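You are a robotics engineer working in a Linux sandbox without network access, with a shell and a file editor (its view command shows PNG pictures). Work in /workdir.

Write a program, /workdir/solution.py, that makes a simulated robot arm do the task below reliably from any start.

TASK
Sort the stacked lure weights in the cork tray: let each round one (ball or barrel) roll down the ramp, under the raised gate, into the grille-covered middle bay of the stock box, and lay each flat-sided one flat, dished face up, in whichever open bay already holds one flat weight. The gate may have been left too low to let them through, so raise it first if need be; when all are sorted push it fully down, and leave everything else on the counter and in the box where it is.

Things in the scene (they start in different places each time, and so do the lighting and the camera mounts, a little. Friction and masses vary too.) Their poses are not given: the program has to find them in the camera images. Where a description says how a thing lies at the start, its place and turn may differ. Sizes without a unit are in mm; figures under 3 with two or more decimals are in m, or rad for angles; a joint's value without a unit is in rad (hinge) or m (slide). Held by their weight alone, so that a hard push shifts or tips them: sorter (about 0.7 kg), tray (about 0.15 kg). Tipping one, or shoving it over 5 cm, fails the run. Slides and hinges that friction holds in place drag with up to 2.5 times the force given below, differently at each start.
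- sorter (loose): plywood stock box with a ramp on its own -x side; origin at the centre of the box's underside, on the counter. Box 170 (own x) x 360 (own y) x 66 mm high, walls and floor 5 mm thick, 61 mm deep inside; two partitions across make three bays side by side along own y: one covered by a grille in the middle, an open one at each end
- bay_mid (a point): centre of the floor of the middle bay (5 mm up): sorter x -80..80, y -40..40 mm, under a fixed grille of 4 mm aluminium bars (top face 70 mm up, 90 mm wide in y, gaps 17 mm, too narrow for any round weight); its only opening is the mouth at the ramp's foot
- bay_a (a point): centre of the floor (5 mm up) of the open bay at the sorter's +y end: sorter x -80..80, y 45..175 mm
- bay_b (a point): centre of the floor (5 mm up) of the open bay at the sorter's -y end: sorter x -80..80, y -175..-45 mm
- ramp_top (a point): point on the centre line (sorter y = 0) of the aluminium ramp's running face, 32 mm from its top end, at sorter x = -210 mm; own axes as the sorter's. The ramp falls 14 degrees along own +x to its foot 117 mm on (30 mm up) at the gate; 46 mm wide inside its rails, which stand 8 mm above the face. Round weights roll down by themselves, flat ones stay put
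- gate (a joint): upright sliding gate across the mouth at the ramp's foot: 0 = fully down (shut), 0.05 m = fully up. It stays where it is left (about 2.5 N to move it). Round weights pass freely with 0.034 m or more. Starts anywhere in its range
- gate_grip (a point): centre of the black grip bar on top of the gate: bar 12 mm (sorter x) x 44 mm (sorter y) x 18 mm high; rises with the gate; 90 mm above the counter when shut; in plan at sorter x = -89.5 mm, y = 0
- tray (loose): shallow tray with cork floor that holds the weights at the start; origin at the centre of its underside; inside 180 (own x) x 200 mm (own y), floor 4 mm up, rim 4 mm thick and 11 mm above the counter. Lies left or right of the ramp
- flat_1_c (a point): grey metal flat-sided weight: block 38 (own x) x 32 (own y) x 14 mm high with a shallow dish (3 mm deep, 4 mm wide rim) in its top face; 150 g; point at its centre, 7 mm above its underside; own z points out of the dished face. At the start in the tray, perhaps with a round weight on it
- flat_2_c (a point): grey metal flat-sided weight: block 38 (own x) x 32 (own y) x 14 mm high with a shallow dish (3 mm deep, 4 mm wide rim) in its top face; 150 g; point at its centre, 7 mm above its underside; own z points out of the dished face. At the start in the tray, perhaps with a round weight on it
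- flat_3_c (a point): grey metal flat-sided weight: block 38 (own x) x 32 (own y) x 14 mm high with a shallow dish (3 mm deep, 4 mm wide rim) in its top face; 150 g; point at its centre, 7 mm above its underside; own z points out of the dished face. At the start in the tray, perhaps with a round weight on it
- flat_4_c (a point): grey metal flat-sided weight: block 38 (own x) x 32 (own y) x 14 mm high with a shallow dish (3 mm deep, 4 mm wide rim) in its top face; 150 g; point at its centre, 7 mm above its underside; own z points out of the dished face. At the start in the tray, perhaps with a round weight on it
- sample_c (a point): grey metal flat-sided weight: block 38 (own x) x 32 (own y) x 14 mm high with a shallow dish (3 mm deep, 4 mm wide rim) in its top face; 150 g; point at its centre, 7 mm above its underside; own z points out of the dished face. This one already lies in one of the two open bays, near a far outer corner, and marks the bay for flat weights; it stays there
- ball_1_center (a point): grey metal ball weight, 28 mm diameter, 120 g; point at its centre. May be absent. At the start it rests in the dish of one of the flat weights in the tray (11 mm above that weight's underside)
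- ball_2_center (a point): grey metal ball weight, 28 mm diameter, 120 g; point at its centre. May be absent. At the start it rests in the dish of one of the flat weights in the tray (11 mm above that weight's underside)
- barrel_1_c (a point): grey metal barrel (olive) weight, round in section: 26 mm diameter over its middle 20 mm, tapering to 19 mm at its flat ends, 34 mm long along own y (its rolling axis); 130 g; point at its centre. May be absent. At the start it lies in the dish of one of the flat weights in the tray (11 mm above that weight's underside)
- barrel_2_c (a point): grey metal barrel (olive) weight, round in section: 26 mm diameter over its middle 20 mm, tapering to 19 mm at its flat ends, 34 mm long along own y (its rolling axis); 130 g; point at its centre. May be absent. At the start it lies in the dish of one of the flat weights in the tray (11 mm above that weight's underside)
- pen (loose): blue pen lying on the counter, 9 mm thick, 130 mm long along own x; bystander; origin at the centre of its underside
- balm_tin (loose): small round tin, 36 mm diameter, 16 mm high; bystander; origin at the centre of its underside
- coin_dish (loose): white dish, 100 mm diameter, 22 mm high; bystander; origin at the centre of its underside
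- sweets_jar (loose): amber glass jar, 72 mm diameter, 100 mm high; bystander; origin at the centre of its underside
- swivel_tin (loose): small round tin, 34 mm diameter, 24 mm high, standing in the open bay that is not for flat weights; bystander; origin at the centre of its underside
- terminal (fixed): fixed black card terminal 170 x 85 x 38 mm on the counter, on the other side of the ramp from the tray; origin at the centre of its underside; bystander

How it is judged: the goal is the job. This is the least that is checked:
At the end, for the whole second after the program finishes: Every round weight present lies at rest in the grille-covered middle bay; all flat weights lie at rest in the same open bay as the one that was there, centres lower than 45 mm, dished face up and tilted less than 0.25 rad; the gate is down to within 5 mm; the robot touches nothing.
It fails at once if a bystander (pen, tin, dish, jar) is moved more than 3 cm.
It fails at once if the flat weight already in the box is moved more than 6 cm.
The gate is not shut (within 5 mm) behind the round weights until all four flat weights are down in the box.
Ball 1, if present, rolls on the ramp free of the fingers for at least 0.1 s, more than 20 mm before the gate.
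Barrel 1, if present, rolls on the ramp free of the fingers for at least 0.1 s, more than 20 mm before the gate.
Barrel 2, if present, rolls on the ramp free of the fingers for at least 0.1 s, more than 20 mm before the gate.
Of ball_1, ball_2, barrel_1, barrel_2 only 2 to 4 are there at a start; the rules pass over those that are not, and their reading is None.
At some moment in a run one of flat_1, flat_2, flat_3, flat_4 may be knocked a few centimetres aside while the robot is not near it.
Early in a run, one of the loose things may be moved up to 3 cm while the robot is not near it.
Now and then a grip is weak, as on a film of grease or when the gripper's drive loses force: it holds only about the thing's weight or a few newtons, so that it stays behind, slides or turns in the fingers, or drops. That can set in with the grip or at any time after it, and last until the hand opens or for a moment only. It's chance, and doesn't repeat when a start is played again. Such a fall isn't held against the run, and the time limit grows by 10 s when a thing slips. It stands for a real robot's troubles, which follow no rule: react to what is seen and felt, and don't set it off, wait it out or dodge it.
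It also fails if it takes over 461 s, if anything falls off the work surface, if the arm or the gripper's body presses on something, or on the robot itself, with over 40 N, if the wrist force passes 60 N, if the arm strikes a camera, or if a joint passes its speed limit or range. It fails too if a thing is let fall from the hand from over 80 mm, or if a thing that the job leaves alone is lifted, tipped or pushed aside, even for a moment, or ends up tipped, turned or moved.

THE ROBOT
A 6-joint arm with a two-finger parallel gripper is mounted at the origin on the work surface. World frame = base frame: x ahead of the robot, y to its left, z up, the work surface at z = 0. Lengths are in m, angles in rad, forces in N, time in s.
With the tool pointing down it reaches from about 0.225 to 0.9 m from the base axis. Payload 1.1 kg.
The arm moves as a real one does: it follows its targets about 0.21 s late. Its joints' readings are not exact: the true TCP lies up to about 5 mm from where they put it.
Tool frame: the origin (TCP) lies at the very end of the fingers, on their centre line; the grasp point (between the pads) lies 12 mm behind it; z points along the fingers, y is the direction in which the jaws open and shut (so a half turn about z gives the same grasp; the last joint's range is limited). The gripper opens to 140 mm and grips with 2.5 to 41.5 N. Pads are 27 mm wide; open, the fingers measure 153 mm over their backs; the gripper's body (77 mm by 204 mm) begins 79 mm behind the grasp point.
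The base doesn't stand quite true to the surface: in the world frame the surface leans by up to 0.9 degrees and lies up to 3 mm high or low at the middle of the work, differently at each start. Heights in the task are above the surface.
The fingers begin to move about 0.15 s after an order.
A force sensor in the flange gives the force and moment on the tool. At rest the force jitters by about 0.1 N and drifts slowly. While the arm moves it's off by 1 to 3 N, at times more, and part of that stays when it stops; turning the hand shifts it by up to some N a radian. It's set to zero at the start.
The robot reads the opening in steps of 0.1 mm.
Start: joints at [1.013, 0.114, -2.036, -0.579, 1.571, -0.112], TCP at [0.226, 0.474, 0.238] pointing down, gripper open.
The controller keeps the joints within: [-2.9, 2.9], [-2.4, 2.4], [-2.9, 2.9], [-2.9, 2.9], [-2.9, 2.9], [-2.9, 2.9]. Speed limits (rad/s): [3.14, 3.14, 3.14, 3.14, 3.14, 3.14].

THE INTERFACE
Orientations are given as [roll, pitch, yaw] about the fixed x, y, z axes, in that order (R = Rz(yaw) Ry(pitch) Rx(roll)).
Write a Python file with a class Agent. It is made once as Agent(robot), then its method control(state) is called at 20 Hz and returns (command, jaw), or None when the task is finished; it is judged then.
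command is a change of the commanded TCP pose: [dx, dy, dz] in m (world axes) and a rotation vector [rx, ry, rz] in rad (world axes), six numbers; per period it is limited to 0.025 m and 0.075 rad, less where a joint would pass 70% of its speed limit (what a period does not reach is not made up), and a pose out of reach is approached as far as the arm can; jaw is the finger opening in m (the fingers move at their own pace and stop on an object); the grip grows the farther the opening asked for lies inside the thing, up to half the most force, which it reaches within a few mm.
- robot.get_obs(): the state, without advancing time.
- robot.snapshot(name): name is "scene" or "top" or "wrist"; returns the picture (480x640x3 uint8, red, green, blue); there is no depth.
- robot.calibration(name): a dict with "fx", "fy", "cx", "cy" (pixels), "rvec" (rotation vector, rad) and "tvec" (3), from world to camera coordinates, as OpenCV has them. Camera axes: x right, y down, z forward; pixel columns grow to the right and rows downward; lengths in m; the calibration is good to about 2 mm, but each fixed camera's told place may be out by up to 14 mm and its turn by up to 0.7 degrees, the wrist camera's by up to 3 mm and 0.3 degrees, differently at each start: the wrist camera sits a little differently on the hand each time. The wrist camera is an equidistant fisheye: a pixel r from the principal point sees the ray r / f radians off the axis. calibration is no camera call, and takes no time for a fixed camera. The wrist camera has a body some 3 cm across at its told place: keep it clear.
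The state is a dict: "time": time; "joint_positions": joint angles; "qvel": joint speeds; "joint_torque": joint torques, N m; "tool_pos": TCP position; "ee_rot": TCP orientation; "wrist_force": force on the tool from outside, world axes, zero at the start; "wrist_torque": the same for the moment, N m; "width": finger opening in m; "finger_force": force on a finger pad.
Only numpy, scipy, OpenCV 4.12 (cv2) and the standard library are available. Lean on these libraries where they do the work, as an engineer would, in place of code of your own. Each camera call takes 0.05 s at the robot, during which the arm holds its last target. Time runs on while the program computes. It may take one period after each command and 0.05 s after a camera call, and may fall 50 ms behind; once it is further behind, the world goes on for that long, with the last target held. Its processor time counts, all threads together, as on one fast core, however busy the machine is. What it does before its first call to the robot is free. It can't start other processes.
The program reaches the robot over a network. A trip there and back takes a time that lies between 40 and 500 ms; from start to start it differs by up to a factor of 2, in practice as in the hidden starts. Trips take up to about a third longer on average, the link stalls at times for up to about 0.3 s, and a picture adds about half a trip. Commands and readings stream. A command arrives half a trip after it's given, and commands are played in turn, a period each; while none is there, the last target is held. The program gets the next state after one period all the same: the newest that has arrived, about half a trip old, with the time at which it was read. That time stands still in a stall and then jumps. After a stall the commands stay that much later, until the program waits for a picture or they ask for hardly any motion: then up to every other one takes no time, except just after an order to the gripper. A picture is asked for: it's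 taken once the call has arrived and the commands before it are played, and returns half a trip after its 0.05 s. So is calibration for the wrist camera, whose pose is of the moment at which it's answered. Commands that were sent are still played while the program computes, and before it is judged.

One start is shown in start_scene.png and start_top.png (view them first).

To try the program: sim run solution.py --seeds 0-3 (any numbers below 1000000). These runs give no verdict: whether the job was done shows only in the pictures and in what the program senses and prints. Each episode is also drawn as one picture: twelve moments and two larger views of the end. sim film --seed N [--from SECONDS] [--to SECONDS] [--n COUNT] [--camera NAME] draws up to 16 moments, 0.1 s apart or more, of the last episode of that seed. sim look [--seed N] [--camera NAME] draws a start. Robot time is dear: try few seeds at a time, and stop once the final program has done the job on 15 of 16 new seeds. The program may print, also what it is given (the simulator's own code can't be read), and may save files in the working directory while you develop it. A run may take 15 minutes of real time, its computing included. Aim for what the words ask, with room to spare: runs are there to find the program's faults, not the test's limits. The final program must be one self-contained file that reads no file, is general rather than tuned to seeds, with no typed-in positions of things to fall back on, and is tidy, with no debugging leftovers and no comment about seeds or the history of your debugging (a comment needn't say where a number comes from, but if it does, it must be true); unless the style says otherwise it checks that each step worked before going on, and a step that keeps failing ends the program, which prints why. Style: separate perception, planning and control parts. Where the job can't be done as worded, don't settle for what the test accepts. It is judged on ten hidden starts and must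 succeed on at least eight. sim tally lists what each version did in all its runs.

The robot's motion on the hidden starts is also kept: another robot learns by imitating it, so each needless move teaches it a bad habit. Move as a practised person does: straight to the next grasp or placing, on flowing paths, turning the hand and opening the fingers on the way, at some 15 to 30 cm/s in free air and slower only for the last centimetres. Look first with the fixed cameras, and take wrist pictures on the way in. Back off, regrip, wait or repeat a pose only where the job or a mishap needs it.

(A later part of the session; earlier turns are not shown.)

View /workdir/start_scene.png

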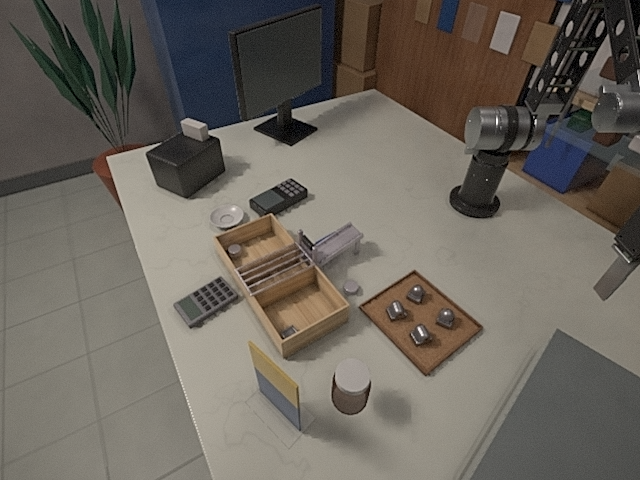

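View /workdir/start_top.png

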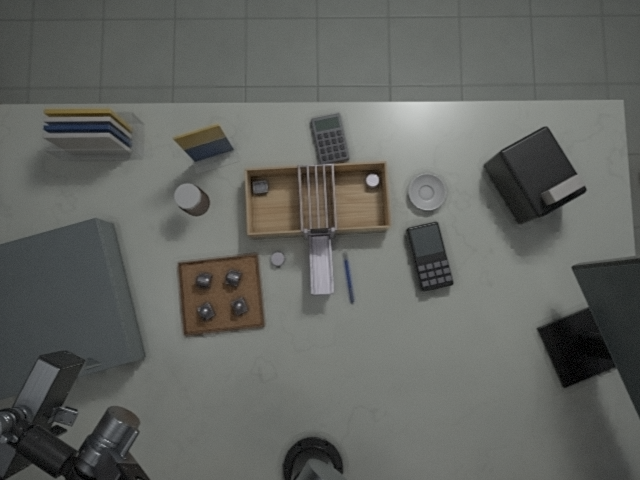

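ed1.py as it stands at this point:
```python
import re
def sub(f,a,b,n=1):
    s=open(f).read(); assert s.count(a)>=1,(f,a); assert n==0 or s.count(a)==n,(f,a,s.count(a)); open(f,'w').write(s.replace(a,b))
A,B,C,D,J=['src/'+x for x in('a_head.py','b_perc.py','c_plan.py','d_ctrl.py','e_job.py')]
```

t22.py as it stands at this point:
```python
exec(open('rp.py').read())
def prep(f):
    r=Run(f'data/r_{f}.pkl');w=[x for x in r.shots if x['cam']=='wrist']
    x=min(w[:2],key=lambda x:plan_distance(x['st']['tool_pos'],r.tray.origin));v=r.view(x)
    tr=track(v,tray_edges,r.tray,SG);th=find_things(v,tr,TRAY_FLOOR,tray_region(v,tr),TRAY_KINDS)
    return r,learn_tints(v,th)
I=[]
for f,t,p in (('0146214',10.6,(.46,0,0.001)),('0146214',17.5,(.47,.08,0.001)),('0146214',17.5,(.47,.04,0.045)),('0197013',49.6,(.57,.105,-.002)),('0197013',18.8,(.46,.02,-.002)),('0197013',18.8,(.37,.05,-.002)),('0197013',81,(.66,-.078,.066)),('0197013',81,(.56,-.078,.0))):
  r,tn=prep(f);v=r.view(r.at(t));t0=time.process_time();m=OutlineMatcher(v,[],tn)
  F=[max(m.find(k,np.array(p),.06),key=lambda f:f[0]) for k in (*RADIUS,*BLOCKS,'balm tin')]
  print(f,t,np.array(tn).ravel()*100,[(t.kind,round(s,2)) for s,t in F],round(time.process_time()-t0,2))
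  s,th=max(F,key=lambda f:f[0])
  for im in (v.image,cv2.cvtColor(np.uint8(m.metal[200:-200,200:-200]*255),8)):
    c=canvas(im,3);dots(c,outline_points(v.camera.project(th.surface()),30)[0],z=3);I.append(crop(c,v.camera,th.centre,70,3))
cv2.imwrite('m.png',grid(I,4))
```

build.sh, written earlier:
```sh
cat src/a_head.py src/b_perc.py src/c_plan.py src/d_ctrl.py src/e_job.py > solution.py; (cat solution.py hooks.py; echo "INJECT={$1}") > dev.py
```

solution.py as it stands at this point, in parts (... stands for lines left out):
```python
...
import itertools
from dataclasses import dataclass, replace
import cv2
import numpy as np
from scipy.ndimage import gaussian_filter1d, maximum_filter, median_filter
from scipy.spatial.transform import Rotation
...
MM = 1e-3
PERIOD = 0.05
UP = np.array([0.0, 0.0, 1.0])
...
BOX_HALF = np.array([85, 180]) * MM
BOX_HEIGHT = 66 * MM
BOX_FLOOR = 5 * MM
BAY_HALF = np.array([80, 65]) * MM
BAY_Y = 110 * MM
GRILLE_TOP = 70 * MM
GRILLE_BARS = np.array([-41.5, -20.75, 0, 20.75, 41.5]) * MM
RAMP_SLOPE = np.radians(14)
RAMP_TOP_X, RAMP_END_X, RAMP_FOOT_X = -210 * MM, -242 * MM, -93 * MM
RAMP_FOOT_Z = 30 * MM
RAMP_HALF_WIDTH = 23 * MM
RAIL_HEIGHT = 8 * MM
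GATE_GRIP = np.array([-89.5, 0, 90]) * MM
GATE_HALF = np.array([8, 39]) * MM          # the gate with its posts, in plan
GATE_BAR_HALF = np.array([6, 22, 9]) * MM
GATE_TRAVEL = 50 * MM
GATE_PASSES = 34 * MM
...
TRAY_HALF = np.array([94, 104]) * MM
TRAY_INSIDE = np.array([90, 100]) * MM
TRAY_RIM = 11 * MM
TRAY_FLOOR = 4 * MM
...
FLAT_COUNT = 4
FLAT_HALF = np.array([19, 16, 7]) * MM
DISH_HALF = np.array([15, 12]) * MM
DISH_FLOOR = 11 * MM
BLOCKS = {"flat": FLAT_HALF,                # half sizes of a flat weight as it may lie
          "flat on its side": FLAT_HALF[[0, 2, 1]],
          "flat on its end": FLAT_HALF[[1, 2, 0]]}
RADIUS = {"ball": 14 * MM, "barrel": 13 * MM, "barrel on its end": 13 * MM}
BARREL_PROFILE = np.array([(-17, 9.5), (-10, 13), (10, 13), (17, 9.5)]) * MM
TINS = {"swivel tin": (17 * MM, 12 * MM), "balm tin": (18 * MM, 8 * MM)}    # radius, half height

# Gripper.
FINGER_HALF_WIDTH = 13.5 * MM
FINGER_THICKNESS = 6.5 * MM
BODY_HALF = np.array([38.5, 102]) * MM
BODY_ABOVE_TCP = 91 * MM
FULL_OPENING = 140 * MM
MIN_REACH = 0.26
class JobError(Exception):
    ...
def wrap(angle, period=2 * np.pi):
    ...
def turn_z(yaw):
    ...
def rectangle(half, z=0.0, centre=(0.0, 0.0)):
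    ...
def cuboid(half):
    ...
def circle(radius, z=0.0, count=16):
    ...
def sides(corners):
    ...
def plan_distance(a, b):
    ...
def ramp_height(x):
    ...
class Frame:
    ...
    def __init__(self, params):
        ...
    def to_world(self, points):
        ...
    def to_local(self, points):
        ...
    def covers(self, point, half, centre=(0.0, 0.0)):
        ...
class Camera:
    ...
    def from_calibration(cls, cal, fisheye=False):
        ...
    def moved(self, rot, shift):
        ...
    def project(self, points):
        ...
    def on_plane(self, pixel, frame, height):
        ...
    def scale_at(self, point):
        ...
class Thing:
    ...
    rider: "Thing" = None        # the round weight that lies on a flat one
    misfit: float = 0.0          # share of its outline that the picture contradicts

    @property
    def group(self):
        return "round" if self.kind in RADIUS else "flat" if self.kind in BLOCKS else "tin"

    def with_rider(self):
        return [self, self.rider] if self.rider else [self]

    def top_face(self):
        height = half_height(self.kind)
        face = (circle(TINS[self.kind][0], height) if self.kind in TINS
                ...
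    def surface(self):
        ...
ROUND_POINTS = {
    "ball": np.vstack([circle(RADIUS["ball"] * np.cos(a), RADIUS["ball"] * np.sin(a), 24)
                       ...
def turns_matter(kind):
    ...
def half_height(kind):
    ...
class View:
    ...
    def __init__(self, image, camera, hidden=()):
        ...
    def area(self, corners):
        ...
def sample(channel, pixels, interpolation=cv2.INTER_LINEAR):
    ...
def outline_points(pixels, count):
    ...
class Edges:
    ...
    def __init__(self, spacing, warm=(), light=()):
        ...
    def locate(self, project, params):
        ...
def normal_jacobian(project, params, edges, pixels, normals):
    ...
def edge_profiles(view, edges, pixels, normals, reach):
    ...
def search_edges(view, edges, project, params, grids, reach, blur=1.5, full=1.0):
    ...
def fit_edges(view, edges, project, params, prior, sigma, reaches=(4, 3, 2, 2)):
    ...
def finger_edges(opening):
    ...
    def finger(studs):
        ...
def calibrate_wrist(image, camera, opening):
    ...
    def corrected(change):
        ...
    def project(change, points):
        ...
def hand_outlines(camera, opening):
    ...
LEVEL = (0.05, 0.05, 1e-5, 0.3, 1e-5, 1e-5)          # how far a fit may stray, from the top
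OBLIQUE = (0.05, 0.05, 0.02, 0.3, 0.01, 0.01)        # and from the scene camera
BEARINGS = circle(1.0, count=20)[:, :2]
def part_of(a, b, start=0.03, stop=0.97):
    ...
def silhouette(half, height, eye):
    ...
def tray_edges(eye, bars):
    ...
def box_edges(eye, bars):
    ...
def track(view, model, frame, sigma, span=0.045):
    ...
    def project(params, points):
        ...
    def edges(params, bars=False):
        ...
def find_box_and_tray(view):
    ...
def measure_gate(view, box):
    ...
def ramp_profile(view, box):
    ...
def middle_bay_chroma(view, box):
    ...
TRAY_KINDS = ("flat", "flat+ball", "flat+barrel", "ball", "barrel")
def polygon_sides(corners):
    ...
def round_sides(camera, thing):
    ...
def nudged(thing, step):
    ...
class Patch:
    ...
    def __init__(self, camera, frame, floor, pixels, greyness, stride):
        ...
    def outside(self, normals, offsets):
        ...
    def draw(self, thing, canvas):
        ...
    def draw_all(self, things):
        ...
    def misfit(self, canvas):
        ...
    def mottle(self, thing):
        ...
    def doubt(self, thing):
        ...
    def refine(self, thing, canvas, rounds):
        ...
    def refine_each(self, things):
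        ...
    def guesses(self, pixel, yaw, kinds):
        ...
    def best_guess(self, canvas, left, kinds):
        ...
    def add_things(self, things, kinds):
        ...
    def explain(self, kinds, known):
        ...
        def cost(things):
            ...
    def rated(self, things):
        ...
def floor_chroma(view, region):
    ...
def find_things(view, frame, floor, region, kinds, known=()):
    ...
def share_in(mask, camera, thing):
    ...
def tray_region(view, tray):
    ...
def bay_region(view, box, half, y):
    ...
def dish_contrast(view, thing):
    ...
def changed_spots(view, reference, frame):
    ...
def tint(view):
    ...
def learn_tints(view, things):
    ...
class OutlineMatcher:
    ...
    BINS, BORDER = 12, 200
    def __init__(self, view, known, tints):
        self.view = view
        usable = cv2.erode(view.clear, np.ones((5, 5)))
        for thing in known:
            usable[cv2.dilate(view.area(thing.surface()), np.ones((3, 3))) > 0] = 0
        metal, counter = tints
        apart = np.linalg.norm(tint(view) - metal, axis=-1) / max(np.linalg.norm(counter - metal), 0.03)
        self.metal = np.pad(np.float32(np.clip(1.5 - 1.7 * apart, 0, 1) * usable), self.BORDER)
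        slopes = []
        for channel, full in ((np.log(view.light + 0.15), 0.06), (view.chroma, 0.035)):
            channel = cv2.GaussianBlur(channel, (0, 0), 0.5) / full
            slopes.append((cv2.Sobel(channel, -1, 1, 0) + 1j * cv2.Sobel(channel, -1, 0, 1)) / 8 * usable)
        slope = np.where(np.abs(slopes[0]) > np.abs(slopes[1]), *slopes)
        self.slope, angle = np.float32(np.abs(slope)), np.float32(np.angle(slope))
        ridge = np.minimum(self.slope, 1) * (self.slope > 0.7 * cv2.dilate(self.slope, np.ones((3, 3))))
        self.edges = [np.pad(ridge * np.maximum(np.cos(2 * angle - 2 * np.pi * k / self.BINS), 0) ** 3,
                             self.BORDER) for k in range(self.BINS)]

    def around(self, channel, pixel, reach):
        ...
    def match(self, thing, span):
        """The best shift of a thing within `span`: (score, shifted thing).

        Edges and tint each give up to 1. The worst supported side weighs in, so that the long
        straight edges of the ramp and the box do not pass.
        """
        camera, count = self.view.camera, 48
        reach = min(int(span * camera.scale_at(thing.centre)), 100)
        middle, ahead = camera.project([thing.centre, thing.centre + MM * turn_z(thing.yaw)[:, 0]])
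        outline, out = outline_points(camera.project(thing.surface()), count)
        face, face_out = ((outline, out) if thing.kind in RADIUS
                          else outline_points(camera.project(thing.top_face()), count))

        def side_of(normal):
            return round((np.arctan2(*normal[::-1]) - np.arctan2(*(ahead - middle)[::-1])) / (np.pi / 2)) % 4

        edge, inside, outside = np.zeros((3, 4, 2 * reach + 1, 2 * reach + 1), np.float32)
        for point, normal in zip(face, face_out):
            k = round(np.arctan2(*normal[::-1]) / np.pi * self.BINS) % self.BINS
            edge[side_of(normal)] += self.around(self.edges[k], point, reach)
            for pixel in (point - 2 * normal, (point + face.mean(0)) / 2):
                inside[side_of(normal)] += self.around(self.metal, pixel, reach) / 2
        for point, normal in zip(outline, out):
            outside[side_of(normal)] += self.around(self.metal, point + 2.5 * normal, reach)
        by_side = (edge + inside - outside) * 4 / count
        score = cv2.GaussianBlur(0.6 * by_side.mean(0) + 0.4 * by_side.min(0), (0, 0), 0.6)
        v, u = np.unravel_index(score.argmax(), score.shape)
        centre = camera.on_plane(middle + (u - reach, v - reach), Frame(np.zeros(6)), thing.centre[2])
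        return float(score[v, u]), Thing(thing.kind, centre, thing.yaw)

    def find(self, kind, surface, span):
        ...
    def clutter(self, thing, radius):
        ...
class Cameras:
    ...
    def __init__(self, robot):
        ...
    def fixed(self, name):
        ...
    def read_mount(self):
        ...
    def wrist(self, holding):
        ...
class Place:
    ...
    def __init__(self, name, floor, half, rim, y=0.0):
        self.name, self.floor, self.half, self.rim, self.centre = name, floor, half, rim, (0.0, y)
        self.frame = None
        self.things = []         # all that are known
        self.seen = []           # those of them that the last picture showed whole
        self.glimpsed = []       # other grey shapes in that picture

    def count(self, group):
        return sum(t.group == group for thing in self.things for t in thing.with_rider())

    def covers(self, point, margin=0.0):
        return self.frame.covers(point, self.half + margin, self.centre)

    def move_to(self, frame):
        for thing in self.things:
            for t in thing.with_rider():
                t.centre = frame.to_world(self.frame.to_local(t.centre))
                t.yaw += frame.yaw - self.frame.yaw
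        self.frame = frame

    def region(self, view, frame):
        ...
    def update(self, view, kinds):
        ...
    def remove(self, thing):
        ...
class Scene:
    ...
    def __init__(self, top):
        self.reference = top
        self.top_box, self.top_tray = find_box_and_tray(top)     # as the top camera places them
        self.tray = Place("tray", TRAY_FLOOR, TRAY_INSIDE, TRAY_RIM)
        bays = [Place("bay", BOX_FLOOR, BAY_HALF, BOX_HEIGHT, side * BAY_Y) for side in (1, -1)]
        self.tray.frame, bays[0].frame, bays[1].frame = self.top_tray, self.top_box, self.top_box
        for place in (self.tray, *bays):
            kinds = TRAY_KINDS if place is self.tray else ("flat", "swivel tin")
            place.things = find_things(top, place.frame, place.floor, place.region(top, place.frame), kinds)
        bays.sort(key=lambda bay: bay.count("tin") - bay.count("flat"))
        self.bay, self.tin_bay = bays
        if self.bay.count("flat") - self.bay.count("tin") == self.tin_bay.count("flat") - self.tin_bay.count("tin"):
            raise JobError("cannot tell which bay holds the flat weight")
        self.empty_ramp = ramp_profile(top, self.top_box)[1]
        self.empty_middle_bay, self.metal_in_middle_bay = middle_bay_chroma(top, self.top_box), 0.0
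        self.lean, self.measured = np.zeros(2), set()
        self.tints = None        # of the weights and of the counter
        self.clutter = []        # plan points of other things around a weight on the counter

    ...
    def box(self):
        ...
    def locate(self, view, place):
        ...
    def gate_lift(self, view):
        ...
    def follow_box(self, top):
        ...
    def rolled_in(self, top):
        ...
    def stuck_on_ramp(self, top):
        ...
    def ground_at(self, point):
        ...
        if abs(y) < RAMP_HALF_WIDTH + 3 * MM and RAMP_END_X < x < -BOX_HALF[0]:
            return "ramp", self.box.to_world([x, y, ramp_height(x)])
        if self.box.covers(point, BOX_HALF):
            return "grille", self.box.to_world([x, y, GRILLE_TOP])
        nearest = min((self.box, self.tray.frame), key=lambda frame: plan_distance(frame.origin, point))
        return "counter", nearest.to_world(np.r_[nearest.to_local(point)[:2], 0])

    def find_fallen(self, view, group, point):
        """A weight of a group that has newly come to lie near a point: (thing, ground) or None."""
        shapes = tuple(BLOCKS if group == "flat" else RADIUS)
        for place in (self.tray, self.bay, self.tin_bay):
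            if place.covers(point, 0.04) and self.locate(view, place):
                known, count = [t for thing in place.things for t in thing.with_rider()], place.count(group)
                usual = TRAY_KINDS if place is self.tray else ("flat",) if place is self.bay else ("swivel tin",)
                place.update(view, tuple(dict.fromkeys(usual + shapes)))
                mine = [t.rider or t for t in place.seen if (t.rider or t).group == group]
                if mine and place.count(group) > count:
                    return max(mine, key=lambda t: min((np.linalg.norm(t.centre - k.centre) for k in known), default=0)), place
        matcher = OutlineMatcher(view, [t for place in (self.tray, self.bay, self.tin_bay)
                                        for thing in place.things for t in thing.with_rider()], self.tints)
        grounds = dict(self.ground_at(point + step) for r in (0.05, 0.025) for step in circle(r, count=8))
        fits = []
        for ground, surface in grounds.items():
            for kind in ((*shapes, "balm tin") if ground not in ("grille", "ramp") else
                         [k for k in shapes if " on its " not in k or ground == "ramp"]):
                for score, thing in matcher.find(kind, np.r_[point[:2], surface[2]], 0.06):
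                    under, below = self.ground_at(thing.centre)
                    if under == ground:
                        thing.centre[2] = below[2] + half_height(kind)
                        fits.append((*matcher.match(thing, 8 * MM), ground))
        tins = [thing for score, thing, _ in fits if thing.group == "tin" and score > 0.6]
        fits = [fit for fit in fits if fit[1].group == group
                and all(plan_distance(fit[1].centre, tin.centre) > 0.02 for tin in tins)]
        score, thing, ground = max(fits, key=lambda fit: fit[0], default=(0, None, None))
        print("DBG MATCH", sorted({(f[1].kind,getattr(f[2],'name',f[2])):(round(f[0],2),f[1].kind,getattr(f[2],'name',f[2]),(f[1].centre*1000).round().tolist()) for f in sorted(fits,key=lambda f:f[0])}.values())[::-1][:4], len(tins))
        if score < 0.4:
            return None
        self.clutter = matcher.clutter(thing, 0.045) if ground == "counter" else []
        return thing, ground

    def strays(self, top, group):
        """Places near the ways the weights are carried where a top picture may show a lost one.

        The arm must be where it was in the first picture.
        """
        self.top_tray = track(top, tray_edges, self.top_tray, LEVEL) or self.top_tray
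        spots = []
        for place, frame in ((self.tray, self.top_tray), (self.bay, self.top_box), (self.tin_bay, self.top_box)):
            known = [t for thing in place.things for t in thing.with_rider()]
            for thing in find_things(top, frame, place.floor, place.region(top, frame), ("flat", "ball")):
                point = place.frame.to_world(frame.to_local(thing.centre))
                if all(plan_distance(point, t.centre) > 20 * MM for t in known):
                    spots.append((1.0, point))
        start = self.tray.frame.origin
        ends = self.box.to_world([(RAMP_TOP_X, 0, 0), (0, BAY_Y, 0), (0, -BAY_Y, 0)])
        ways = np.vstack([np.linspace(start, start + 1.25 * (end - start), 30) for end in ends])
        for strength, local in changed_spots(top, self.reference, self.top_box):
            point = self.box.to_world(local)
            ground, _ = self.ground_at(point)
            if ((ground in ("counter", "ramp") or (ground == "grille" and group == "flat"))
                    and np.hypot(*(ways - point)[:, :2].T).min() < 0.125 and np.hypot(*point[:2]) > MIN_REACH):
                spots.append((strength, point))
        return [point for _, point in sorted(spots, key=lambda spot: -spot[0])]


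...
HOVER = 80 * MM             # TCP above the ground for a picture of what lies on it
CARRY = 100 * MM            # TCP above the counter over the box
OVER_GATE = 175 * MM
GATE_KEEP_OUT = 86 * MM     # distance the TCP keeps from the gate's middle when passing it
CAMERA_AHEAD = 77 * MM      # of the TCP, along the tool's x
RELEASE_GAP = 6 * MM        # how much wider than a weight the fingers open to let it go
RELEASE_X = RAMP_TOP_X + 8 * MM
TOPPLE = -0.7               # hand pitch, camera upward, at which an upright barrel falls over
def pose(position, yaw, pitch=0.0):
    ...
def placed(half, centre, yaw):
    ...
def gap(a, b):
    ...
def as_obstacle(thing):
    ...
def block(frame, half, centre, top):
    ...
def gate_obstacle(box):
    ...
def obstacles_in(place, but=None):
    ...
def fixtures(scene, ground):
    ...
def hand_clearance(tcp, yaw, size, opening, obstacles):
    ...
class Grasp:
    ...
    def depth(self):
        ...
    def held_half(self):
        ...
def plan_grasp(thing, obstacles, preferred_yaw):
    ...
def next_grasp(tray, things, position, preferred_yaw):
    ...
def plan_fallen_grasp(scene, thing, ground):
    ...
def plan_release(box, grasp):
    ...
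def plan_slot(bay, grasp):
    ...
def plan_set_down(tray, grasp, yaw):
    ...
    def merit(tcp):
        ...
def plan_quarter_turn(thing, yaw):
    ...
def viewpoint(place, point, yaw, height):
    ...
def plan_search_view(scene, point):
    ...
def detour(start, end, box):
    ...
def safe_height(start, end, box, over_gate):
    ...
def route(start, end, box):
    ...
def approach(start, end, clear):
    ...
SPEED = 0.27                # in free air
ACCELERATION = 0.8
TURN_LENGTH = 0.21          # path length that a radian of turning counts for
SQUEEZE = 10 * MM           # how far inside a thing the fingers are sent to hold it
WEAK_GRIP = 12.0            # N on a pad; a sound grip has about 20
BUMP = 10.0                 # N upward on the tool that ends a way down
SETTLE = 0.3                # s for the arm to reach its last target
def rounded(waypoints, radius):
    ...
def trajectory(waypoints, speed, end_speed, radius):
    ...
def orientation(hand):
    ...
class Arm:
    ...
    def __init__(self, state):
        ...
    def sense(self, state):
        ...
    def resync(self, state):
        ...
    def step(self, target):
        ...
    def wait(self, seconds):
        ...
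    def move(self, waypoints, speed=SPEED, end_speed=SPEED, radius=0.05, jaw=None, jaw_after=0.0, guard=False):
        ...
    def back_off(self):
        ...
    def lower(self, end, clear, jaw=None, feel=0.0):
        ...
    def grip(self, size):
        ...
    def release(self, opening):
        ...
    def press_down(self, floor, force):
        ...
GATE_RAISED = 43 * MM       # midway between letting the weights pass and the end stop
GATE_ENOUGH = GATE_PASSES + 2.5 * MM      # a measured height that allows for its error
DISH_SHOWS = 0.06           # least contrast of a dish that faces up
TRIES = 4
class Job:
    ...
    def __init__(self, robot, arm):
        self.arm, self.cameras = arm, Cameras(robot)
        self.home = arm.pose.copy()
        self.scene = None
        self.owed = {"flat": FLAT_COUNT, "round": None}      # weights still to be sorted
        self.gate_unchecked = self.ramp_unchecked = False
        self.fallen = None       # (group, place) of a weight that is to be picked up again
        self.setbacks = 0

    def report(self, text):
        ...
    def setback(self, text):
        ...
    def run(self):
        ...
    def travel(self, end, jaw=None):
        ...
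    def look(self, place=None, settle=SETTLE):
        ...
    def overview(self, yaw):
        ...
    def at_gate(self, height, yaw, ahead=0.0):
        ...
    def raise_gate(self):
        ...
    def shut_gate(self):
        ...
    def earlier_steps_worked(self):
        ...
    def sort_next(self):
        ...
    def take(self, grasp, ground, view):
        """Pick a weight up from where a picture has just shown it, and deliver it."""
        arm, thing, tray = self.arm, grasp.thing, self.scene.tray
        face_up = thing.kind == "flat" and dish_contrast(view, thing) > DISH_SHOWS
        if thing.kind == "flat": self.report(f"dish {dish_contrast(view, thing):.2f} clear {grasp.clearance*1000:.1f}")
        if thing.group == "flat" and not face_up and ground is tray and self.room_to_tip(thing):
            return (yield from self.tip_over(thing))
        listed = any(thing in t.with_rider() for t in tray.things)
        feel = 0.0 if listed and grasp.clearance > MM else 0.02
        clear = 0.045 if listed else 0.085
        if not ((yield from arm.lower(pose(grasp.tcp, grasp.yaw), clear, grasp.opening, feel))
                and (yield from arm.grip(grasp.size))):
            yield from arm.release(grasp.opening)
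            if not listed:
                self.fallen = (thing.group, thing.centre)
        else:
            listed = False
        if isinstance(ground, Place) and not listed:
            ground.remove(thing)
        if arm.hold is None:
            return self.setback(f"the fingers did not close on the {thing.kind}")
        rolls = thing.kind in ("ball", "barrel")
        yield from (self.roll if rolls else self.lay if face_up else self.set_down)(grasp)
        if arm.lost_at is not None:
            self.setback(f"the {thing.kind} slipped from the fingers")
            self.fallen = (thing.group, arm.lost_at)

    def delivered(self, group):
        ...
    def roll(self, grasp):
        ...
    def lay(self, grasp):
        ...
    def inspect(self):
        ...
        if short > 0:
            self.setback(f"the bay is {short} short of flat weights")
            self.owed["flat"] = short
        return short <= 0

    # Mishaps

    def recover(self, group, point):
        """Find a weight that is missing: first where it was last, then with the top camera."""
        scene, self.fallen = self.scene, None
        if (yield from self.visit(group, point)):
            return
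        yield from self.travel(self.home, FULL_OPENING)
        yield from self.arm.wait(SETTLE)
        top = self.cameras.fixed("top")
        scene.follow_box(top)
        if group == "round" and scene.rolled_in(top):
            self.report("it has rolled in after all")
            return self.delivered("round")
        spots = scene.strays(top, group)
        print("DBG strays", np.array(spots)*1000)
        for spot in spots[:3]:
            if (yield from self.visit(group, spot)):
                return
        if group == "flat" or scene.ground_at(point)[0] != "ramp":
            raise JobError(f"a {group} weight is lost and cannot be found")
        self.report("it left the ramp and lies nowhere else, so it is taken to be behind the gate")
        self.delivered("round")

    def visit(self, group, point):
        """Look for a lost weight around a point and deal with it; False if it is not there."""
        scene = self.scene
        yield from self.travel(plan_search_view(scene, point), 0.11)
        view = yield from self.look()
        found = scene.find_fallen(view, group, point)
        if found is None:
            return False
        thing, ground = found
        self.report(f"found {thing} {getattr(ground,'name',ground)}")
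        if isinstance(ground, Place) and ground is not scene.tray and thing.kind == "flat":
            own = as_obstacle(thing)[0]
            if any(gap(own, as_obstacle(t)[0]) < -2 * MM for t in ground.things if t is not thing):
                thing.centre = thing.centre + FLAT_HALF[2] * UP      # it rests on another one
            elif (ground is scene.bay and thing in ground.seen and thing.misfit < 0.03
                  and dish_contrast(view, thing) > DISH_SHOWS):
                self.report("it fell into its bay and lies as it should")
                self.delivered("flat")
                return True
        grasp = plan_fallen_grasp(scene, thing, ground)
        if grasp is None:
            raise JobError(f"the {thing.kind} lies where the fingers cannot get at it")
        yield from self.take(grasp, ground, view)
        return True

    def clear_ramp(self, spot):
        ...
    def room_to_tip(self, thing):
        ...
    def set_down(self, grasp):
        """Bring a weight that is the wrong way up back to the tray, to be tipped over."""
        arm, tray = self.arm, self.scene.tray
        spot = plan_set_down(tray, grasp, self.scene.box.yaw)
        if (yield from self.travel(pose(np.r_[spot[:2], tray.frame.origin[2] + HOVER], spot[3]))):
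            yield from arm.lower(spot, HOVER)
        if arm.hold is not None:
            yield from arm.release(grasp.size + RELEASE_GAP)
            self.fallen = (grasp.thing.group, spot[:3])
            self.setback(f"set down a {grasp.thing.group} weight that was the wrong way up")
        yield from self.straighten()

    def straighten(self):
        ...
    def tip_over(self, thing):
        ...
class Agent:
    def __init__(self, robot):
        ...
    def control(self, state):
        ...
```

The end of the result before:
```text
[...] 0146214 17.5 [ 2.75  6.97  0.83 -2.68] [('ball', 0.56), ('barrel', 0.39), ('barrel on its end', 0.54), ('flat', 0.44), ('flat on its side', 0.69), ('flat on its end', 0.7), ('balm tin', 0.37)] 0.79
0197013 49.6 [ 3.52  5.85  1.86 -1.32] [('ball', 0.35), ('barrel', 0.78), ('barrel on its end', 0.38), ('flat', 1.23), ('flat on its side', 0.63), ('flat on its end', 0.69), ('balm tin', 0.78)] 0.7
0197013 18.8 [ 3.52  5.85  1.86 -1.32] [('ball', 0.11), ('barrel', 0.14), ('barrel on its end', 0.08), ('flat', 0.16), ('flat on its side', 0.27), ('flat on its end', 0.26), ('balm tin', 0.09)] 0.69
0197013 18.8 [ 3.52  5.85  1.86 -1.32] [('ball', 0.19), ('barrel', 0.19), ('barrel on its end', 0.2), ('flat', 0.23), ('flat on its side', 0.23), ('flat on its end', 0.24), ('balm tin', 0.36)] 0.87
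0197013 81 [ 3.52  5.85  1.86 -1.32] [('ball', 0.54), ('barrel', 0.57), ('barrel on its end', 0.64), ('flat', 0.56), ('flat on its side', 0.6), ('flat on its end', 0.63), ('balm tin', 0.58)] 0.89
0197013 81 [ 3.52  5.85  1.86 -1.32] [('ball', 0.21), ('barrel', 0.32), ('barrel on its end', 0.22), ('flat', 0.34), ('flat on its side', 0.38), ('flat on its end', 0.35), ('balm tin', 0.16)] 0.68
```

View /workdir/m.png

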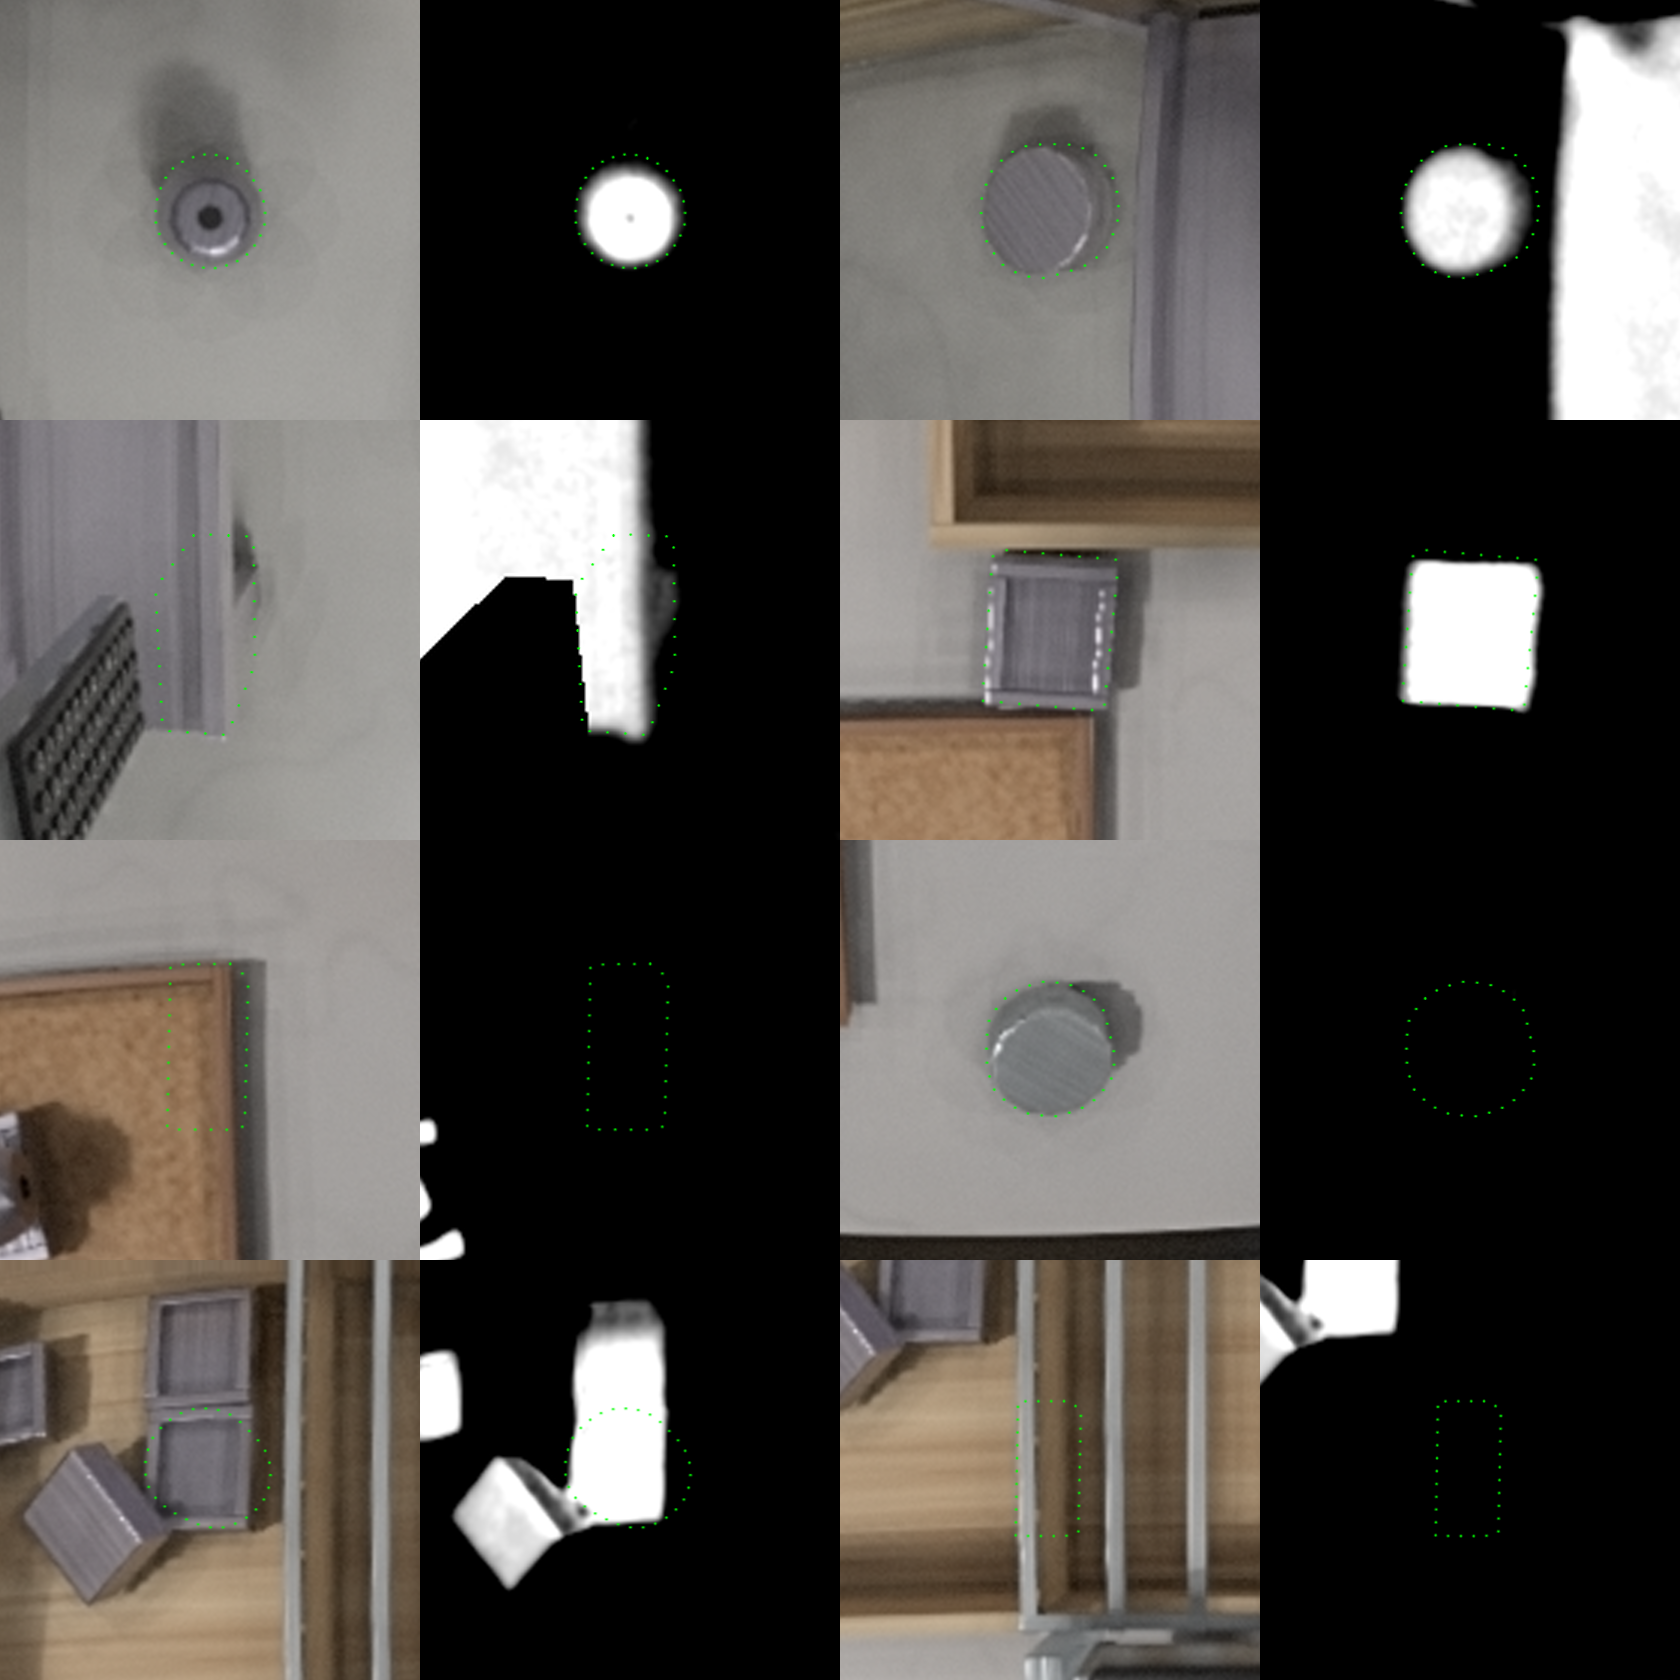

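```bash
cd /workdir && cat > ed4.py <<'E'
from ed1 import *
sub(A,'''BARREL_PROFILE = ''','''SHAPES = {"flat": tuple(BLOCKS), "round": tuple(RADIUS),       # what a fallen weight may look like
          "ball": ("ball",), "barrel": ("barrel", "barrel on its end")}
BARREL_PROFILE = ''')
sub(A,'''    def with_rider(self):''','''    @property
    def name(self):
        """What it is, however it lies."""
        return self.kind.split(" on ")[0]

    def with_rider(self):''')
sub(B,'''        self.metal = np.pad(np.float32(np.clip(1.5 - 1.7 * apart, 0, 1) * usable), self.BORDER)
''','''        metal = np.float32(np.clip(1.5 - 1.7 * apart, 0, 1))
        self.metal = np.pad(metal * usable, self.BORDER)
        self.maybe_metal = np.pad(np.where(usable, metal, np.float32(0.6)), self.BORDER)
''')
sub(B,'self.around(self.metal, point + 2.5','self.around(self.maybe_metal, point + 2.5')
s=open(B).read()
a=s.index('    def find_fallen(');b=s.index('    def strays(')
s=s[:a]+'''    def find_in_place(self, view, place, shapes):
        """A weight of some shapes that has newly come to lie in the tray or a bay, or None."""
        group = Thing(shapes[0], UP).group
        known, count = [t.centre for t in place.everything()], place.count(group)
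        place.update(view, tuple(dict.fromkeys(place.usual + shapes)))
        if place.count(group) <= count:
            return None
        return max((t.rider or t for t in place.seen if (t.rider or t).kind in shapes), default=None,
                   key=lambda t: min((np.linalg.norm(t.centre - k) for k in known), default=0))

    def find_fallen(self, view, shapes, point):
        """A weight of some shapes that has newly come to lie near a point: (thing, ground) or None."""
        places = (self.tray, self.bay, self.tin_bay)
        for place in places:
            if place.covers(point, 0.04) and self.locate(view, place):
                thing = self.find_in_place(view, place, shapes)
                if thing:
                    return thing, place
        matcher = OutlineMatcher(view, [t for place in places for t in place.everything()], self.tints)
        grounds = dict(self.ground_at(point + step) for r in (0.05, 0.025) for step in circle(r, count=8))
        fits = []
        for ground, surface in grounds.items():
            enough = 0.42 if ground == "ramp" else 0.7       # the ramp may have the weights' tint
            kinds = {"counter": (*shapes, "balm tin"), "grille": {"flat"} & set(shapes)}.get(ground, shapes)
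            for kind in kinds:
                for _, thing in matcher.find(kind, np.r_[point[:2], surface[2]], 0.06):
                    under, below = self.ground_at(thing.centre)
                    if under == ground:
                        thing.centre[2] = below[2] + half_height(kind)
                        score, thing = matcher.match(thing, 8 * MM)
                        fits.append((score - enough, thing, ground))
        fits.sort(key=lambda fit: -fit[0])
        print("DBG MATCH", list({(f[1].kind,getattr(f[2],'name',f[2])):(round(f[0],2),f[1].kind,getattr(f[2],'name',f[2]),(f[1].centre*1000).round().tolist()) for f in fits[::-1]}.values())[::-1][:4], [round(f[0],2) for f in fits[:1]])
        tins = []
        for margin, thing, ground in fits:
            if thing.group == "tin":
                tins.append(thing)
            elif margin > 0 and all(plan_distance(thing.centre, tin.centre) > 0.02 for tin in tins):
                self.clutter = matcher.clutter(thing, 0.045) if ground == "counter" else []
                return thing, ground
        return None

'''+s[b:]
open(B,'w').write(s)
sub(B,'''            known = [t for thing in place.things for t in thing.with_rider()]
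            for thing in find_things(top''','''            known = place.everything()
            for thing in find_things(top''')
sub(B,'''    def count(self, group):
        return sum(t.group == group for thing in self.things for t in thing.with_rider())
''','''    def everything(self):
        return [t for thing in self.things for t in thing.with_rider()]

    def count(self, group):
        return sum(t.group == group for t in self.everything())
''')
sub(B,'''        for thing in self.things:
            for t in thing.with_rider():
                t.centre = frame.to_world(self.frame.to_local(t.centre))
                t.yaw += frame.yaw - self.frame.yaw
''','''        for thing in self.everything():
            thing.centre = frame.to_world(self.frame.to_local(thing.centre))
            thing.yaw += frame.yaw - self.frame.yaw
''')
sub(B,'''        self.frame = None
''','''        self.frame = None
        self.usual = TRAY_KINDS if name == "tray" else ("flat", "swivel tin")
''')
sub(B,'''            kinds = TRAY_KINDS if place is self.tray else ("flat", "swivel tin")
            place.things = find_things(top, place.frame, place.floor, place.region(top, place.frame), kinds)
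''','''            region = place.region(top, place.frame)
            place.things = find_things(top, place.frame, place.floor, region, place.usual)
''')
sub(B,'''        self.bay, self.tin_bay = bays
        if self.bay.count("flat") - self.bay.count("tin") == self.tin_bay.count("flat") - self.tin_bay.count("tin"):
            raise JobError("cannot tell which bay holds the flat weight")
''','''        if len({bay.count("tin") - bay.count("flat") for bay in bays}) == 1:
            raise JobError("cannot tell which bay holds the flat weight")
        self.bay, self.tin_bay = bays
        self.bay.usual, self.tin_bay.usual = ("flat",), ("swivel tin",)
''')
sub(J,'self.fallen = None       # (group, place) of','self.fallen = None       # (name, place) of')
sub(J,'self.fallen = (thing.group, thing.centre)','self.fallen = (thing.name, thing.centre)')
sub(J,'self.fallen = (thing.group, arm.lost_at)','self.fallen = (thing.name, arm.lost_at)')
sub(J,'self.fallen = (grasp.thing.group, spot[:3])','self.fallen = (grasp.thing.name, spot[:3])')
sub(J,'set down a {grasp.thing.group} weight','set down a {grasp.thing.name} weight')
sub(J,'def recover(self, group, point):','def recover(self, name, point):')
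sub(J,'''        scene, self.fallen = self.scene, None
        if (yield from self.visit(group, point)):''','''        scene, self.fallen = self.scene, None
        group = "flat" if name == "flat" else "round"
        if (yield from self.visit(name, point)):''')
sub(J,'self.visit(group, spot)','self.visit(name, spot)')
sub(J,'def visit(self, group, point):','def visit(self, name, point):')
sub(J,'scene.find_fallen(view, group, point)','scene.find_fallen(view, SHAPES[name], point)')
sub(J,'self.report(f"found {thing} {getattr(ground,\'name\',ground)}")','print("DBG found", thing.kind, thing.centre*1000, thing.misfit, getattr(ground,"name",ground))')
sub(J,'''        listed = any(thing in t.with_rider() for t in tray.things)
        feel = 0.0 if listed and grasp.clearance > MM else 0.02
        clear = 0.045 if listed else 0.085
        if not ((yield from arm.lower(pose(grasp.tcp, grasp.yaw), clear, grasp.opening, feel))
                and (yield from arm.grip(grasp.size))):
            yield from arm.release(grasp.opening)
            if not listed:
                self.fallen = (thing.name, thing.centre)
        else:
            listed = False
        if isinstance(ground, Place) and not listed:
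            ground.remove(thing)
        if arm.hold is None:
            return self.setback(f"the fingers did not close on the {thing.kind}")
''','''        in_tray = thing in tray.everything()
        feel = 0.0 if in_tray and grasp.clearance > MM else 0.02
        yield from arm.lower(pose(grasp.tcp, grasp.yaw), 0.045 if in_tray else 0.085, grasp.opening, feel)
        held = arm.pose[2] < thing.centre[2] + 4 * MM and (yield from arm.grip(grasp.size))
        if isinstance(ground, Place) and (held or not in_tray):
            ground.remove(thing)
        if not held:
            yield from arm.release(grasp.opening)
            self.fallen = None if in_tray else (thing.name, thing.centre)
            return self.setback(f"the fingers did not close on the {thing.kind}")
        grasp.tcp[2] = arm.pose[2]
''')
E
python3 ed4.py; sh build.sh "1:.16, 4:.15"; python3 t22.py; sim run dev.py --seeds 4,5 > o.txt; cat o.txt
```

```text
0146214 10.6 [ 2.75  6.97  0.83 -2.68] [('ball', 0.84), ('barrel', 0.61), ('barrel on its end', 0.89), ('flat', 0.44), ('flat on its side', 0.42), ('flat on its end', 0.54), ('balm tin', 0.57)] 0.63
0146214 17.5 [ 2.75  6.97  0.83 -2.68] [('ball', 0.58), ('barrel', 0.78), ('barrel on its end', 0.69), ('flat', 0.46), ('flat on its side', 0.55), ('flat on its end', 0.64), ('balm tin', 1.0)] 0.6
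0146214 17.5 [ 2.75  6.97  0.83 -2.68] [('ball', 0.56), ('barrel', 0.39), ('barrel on its end', 0.54), ('flat', 0.44), ('flat on its side', 0.43), ('flat on its end', 0.46), ('balm tin', 0.37)] 0.68
0197013 49.6 [ 3.52  5.85  1.86 -1.32] [('ball', 0.35), ('barrel', 0.78), ('barrel on its end', 0.38), ('flat', 1.23), ('flat on its side', 0.63), ('flat on its end', 0.69), ('balm tin', 0.78)] 0.58
0197013 18.8 [ 3.52  5.85  1.86 -1.32] [('ball', 0.11), ('barrel', 0.14), ('barrel on its end', 0.08), ('flat', 0.16), ('flat on its side', 0.27), ('flat on its end', 0.26), ('balm tin', 0.09)] 0.6
0197013 18.8 [ 3.52  5.85  1.86 -1.32] [('ball', 0.19), ('barrel', 0.19), ('barrel on its end', 0.2), ('flat', 0.23), ('flat on its side', 0.22), ('flat on its end', 0.24), ('balm tin', 0.36)] 0.59
0197013 81 [ 3.52  5.85  1.86 -1.32] [('ball', 0.54), ('barrel', 0.57), ('barrel on its end', 0.64), ('flat', 0.56), ('flat on its side', 0.6), ('flat on its end', 0.63), ('balm tin', 0.58)] 0.62
0197013 81 [ 3.52  5.85  1.86 -1.32] [('ball', 0.21), ('barrel', 0.32), ('barrel on its end', 0.22), ('flat', 0.34), ('flat on its side', 0.38), ('flat on its end', 0.35), ('balm tin', 0.16)] 0.58
seed 4: ran (12.54 s, 0.92 s of it while the program computed)
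  peaks (forces smoothed over 0.04 s; joint_speed as a share of its limit): {'wrist_N': 4.21, 'joint_speed': 0.23}
  printed:
       0.0 s  gate 0.047
    data/r_0146214.pkl
       5.6 s  tray [ 458.7 -238.     2.2   46.2   -0.2   14.5] moved [ 6.5 -5.2  2.2 19.4]
       5.6 s  flat+ball 506 -277 m1 | flat 498 -193 m0 | flat 423 -277 m0 | flat+barrel 421 -200 m2
    INJECT 1 [454.4 -40.3 112.5 -76.4   0. ]
       9.2 s  the barrel slipped from the fingers
    DBG MATCH [(-0.13, 'barrel on its end', 'counter', [464.0, 40.0, 19.0]), (0.08, 'barrel', 'counter', [462.0, 45.0, 15.0]), (-0.22, 'balm tin', 'counter', [462.0, 46.0, 10.0])] [0.08]
    DBG found barrel [462.4  45.   15.1] 0.0 counter
    Stopped: the barrel lies where the fingers cannot get at it
seed 5: ran (24.19 s, 0.98 s of it while the program computed)
  peaks (forces smoothed over 0.04 s; joint_speed as a share of its limit): {'wrist_N': 6.87, 'joint_speed': 0.4}
  printed:
       0.0 s  gate 0.014000000000000002
    data/r_0197013.pkl
       6.1 s  gate 0.012
      11.4 s  gate now 0.04
      12.9 s  tray [442.4 177.6  -0.3 -13.   14.    2.4] moved [-4.1 -0.8  1.2 29.7]
      12.9 s  flat 488 216 m0 | flat+barrel 481 138 m1 | flat+ball 402 223 m1 | flat 406 140 m0
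    INJECT 1 [461.4  65.8 105.3 -29.4   0. ]
      16.9 s  the ball slipped from the fingers
    DBG MATCH [(-0.56, 'ball', 'tray', [520.0, 81.0, 16.0])] [-0.56]
    DBG grille 0 0
    DBG strays []
    Stopped: a round weight is lost and cannot be found
seed 4 drawn, picture: /workdir/pics/film_21_4.png
seed 5 drawn, picture: /workdir/pics/film_21_5.png
2 run
```

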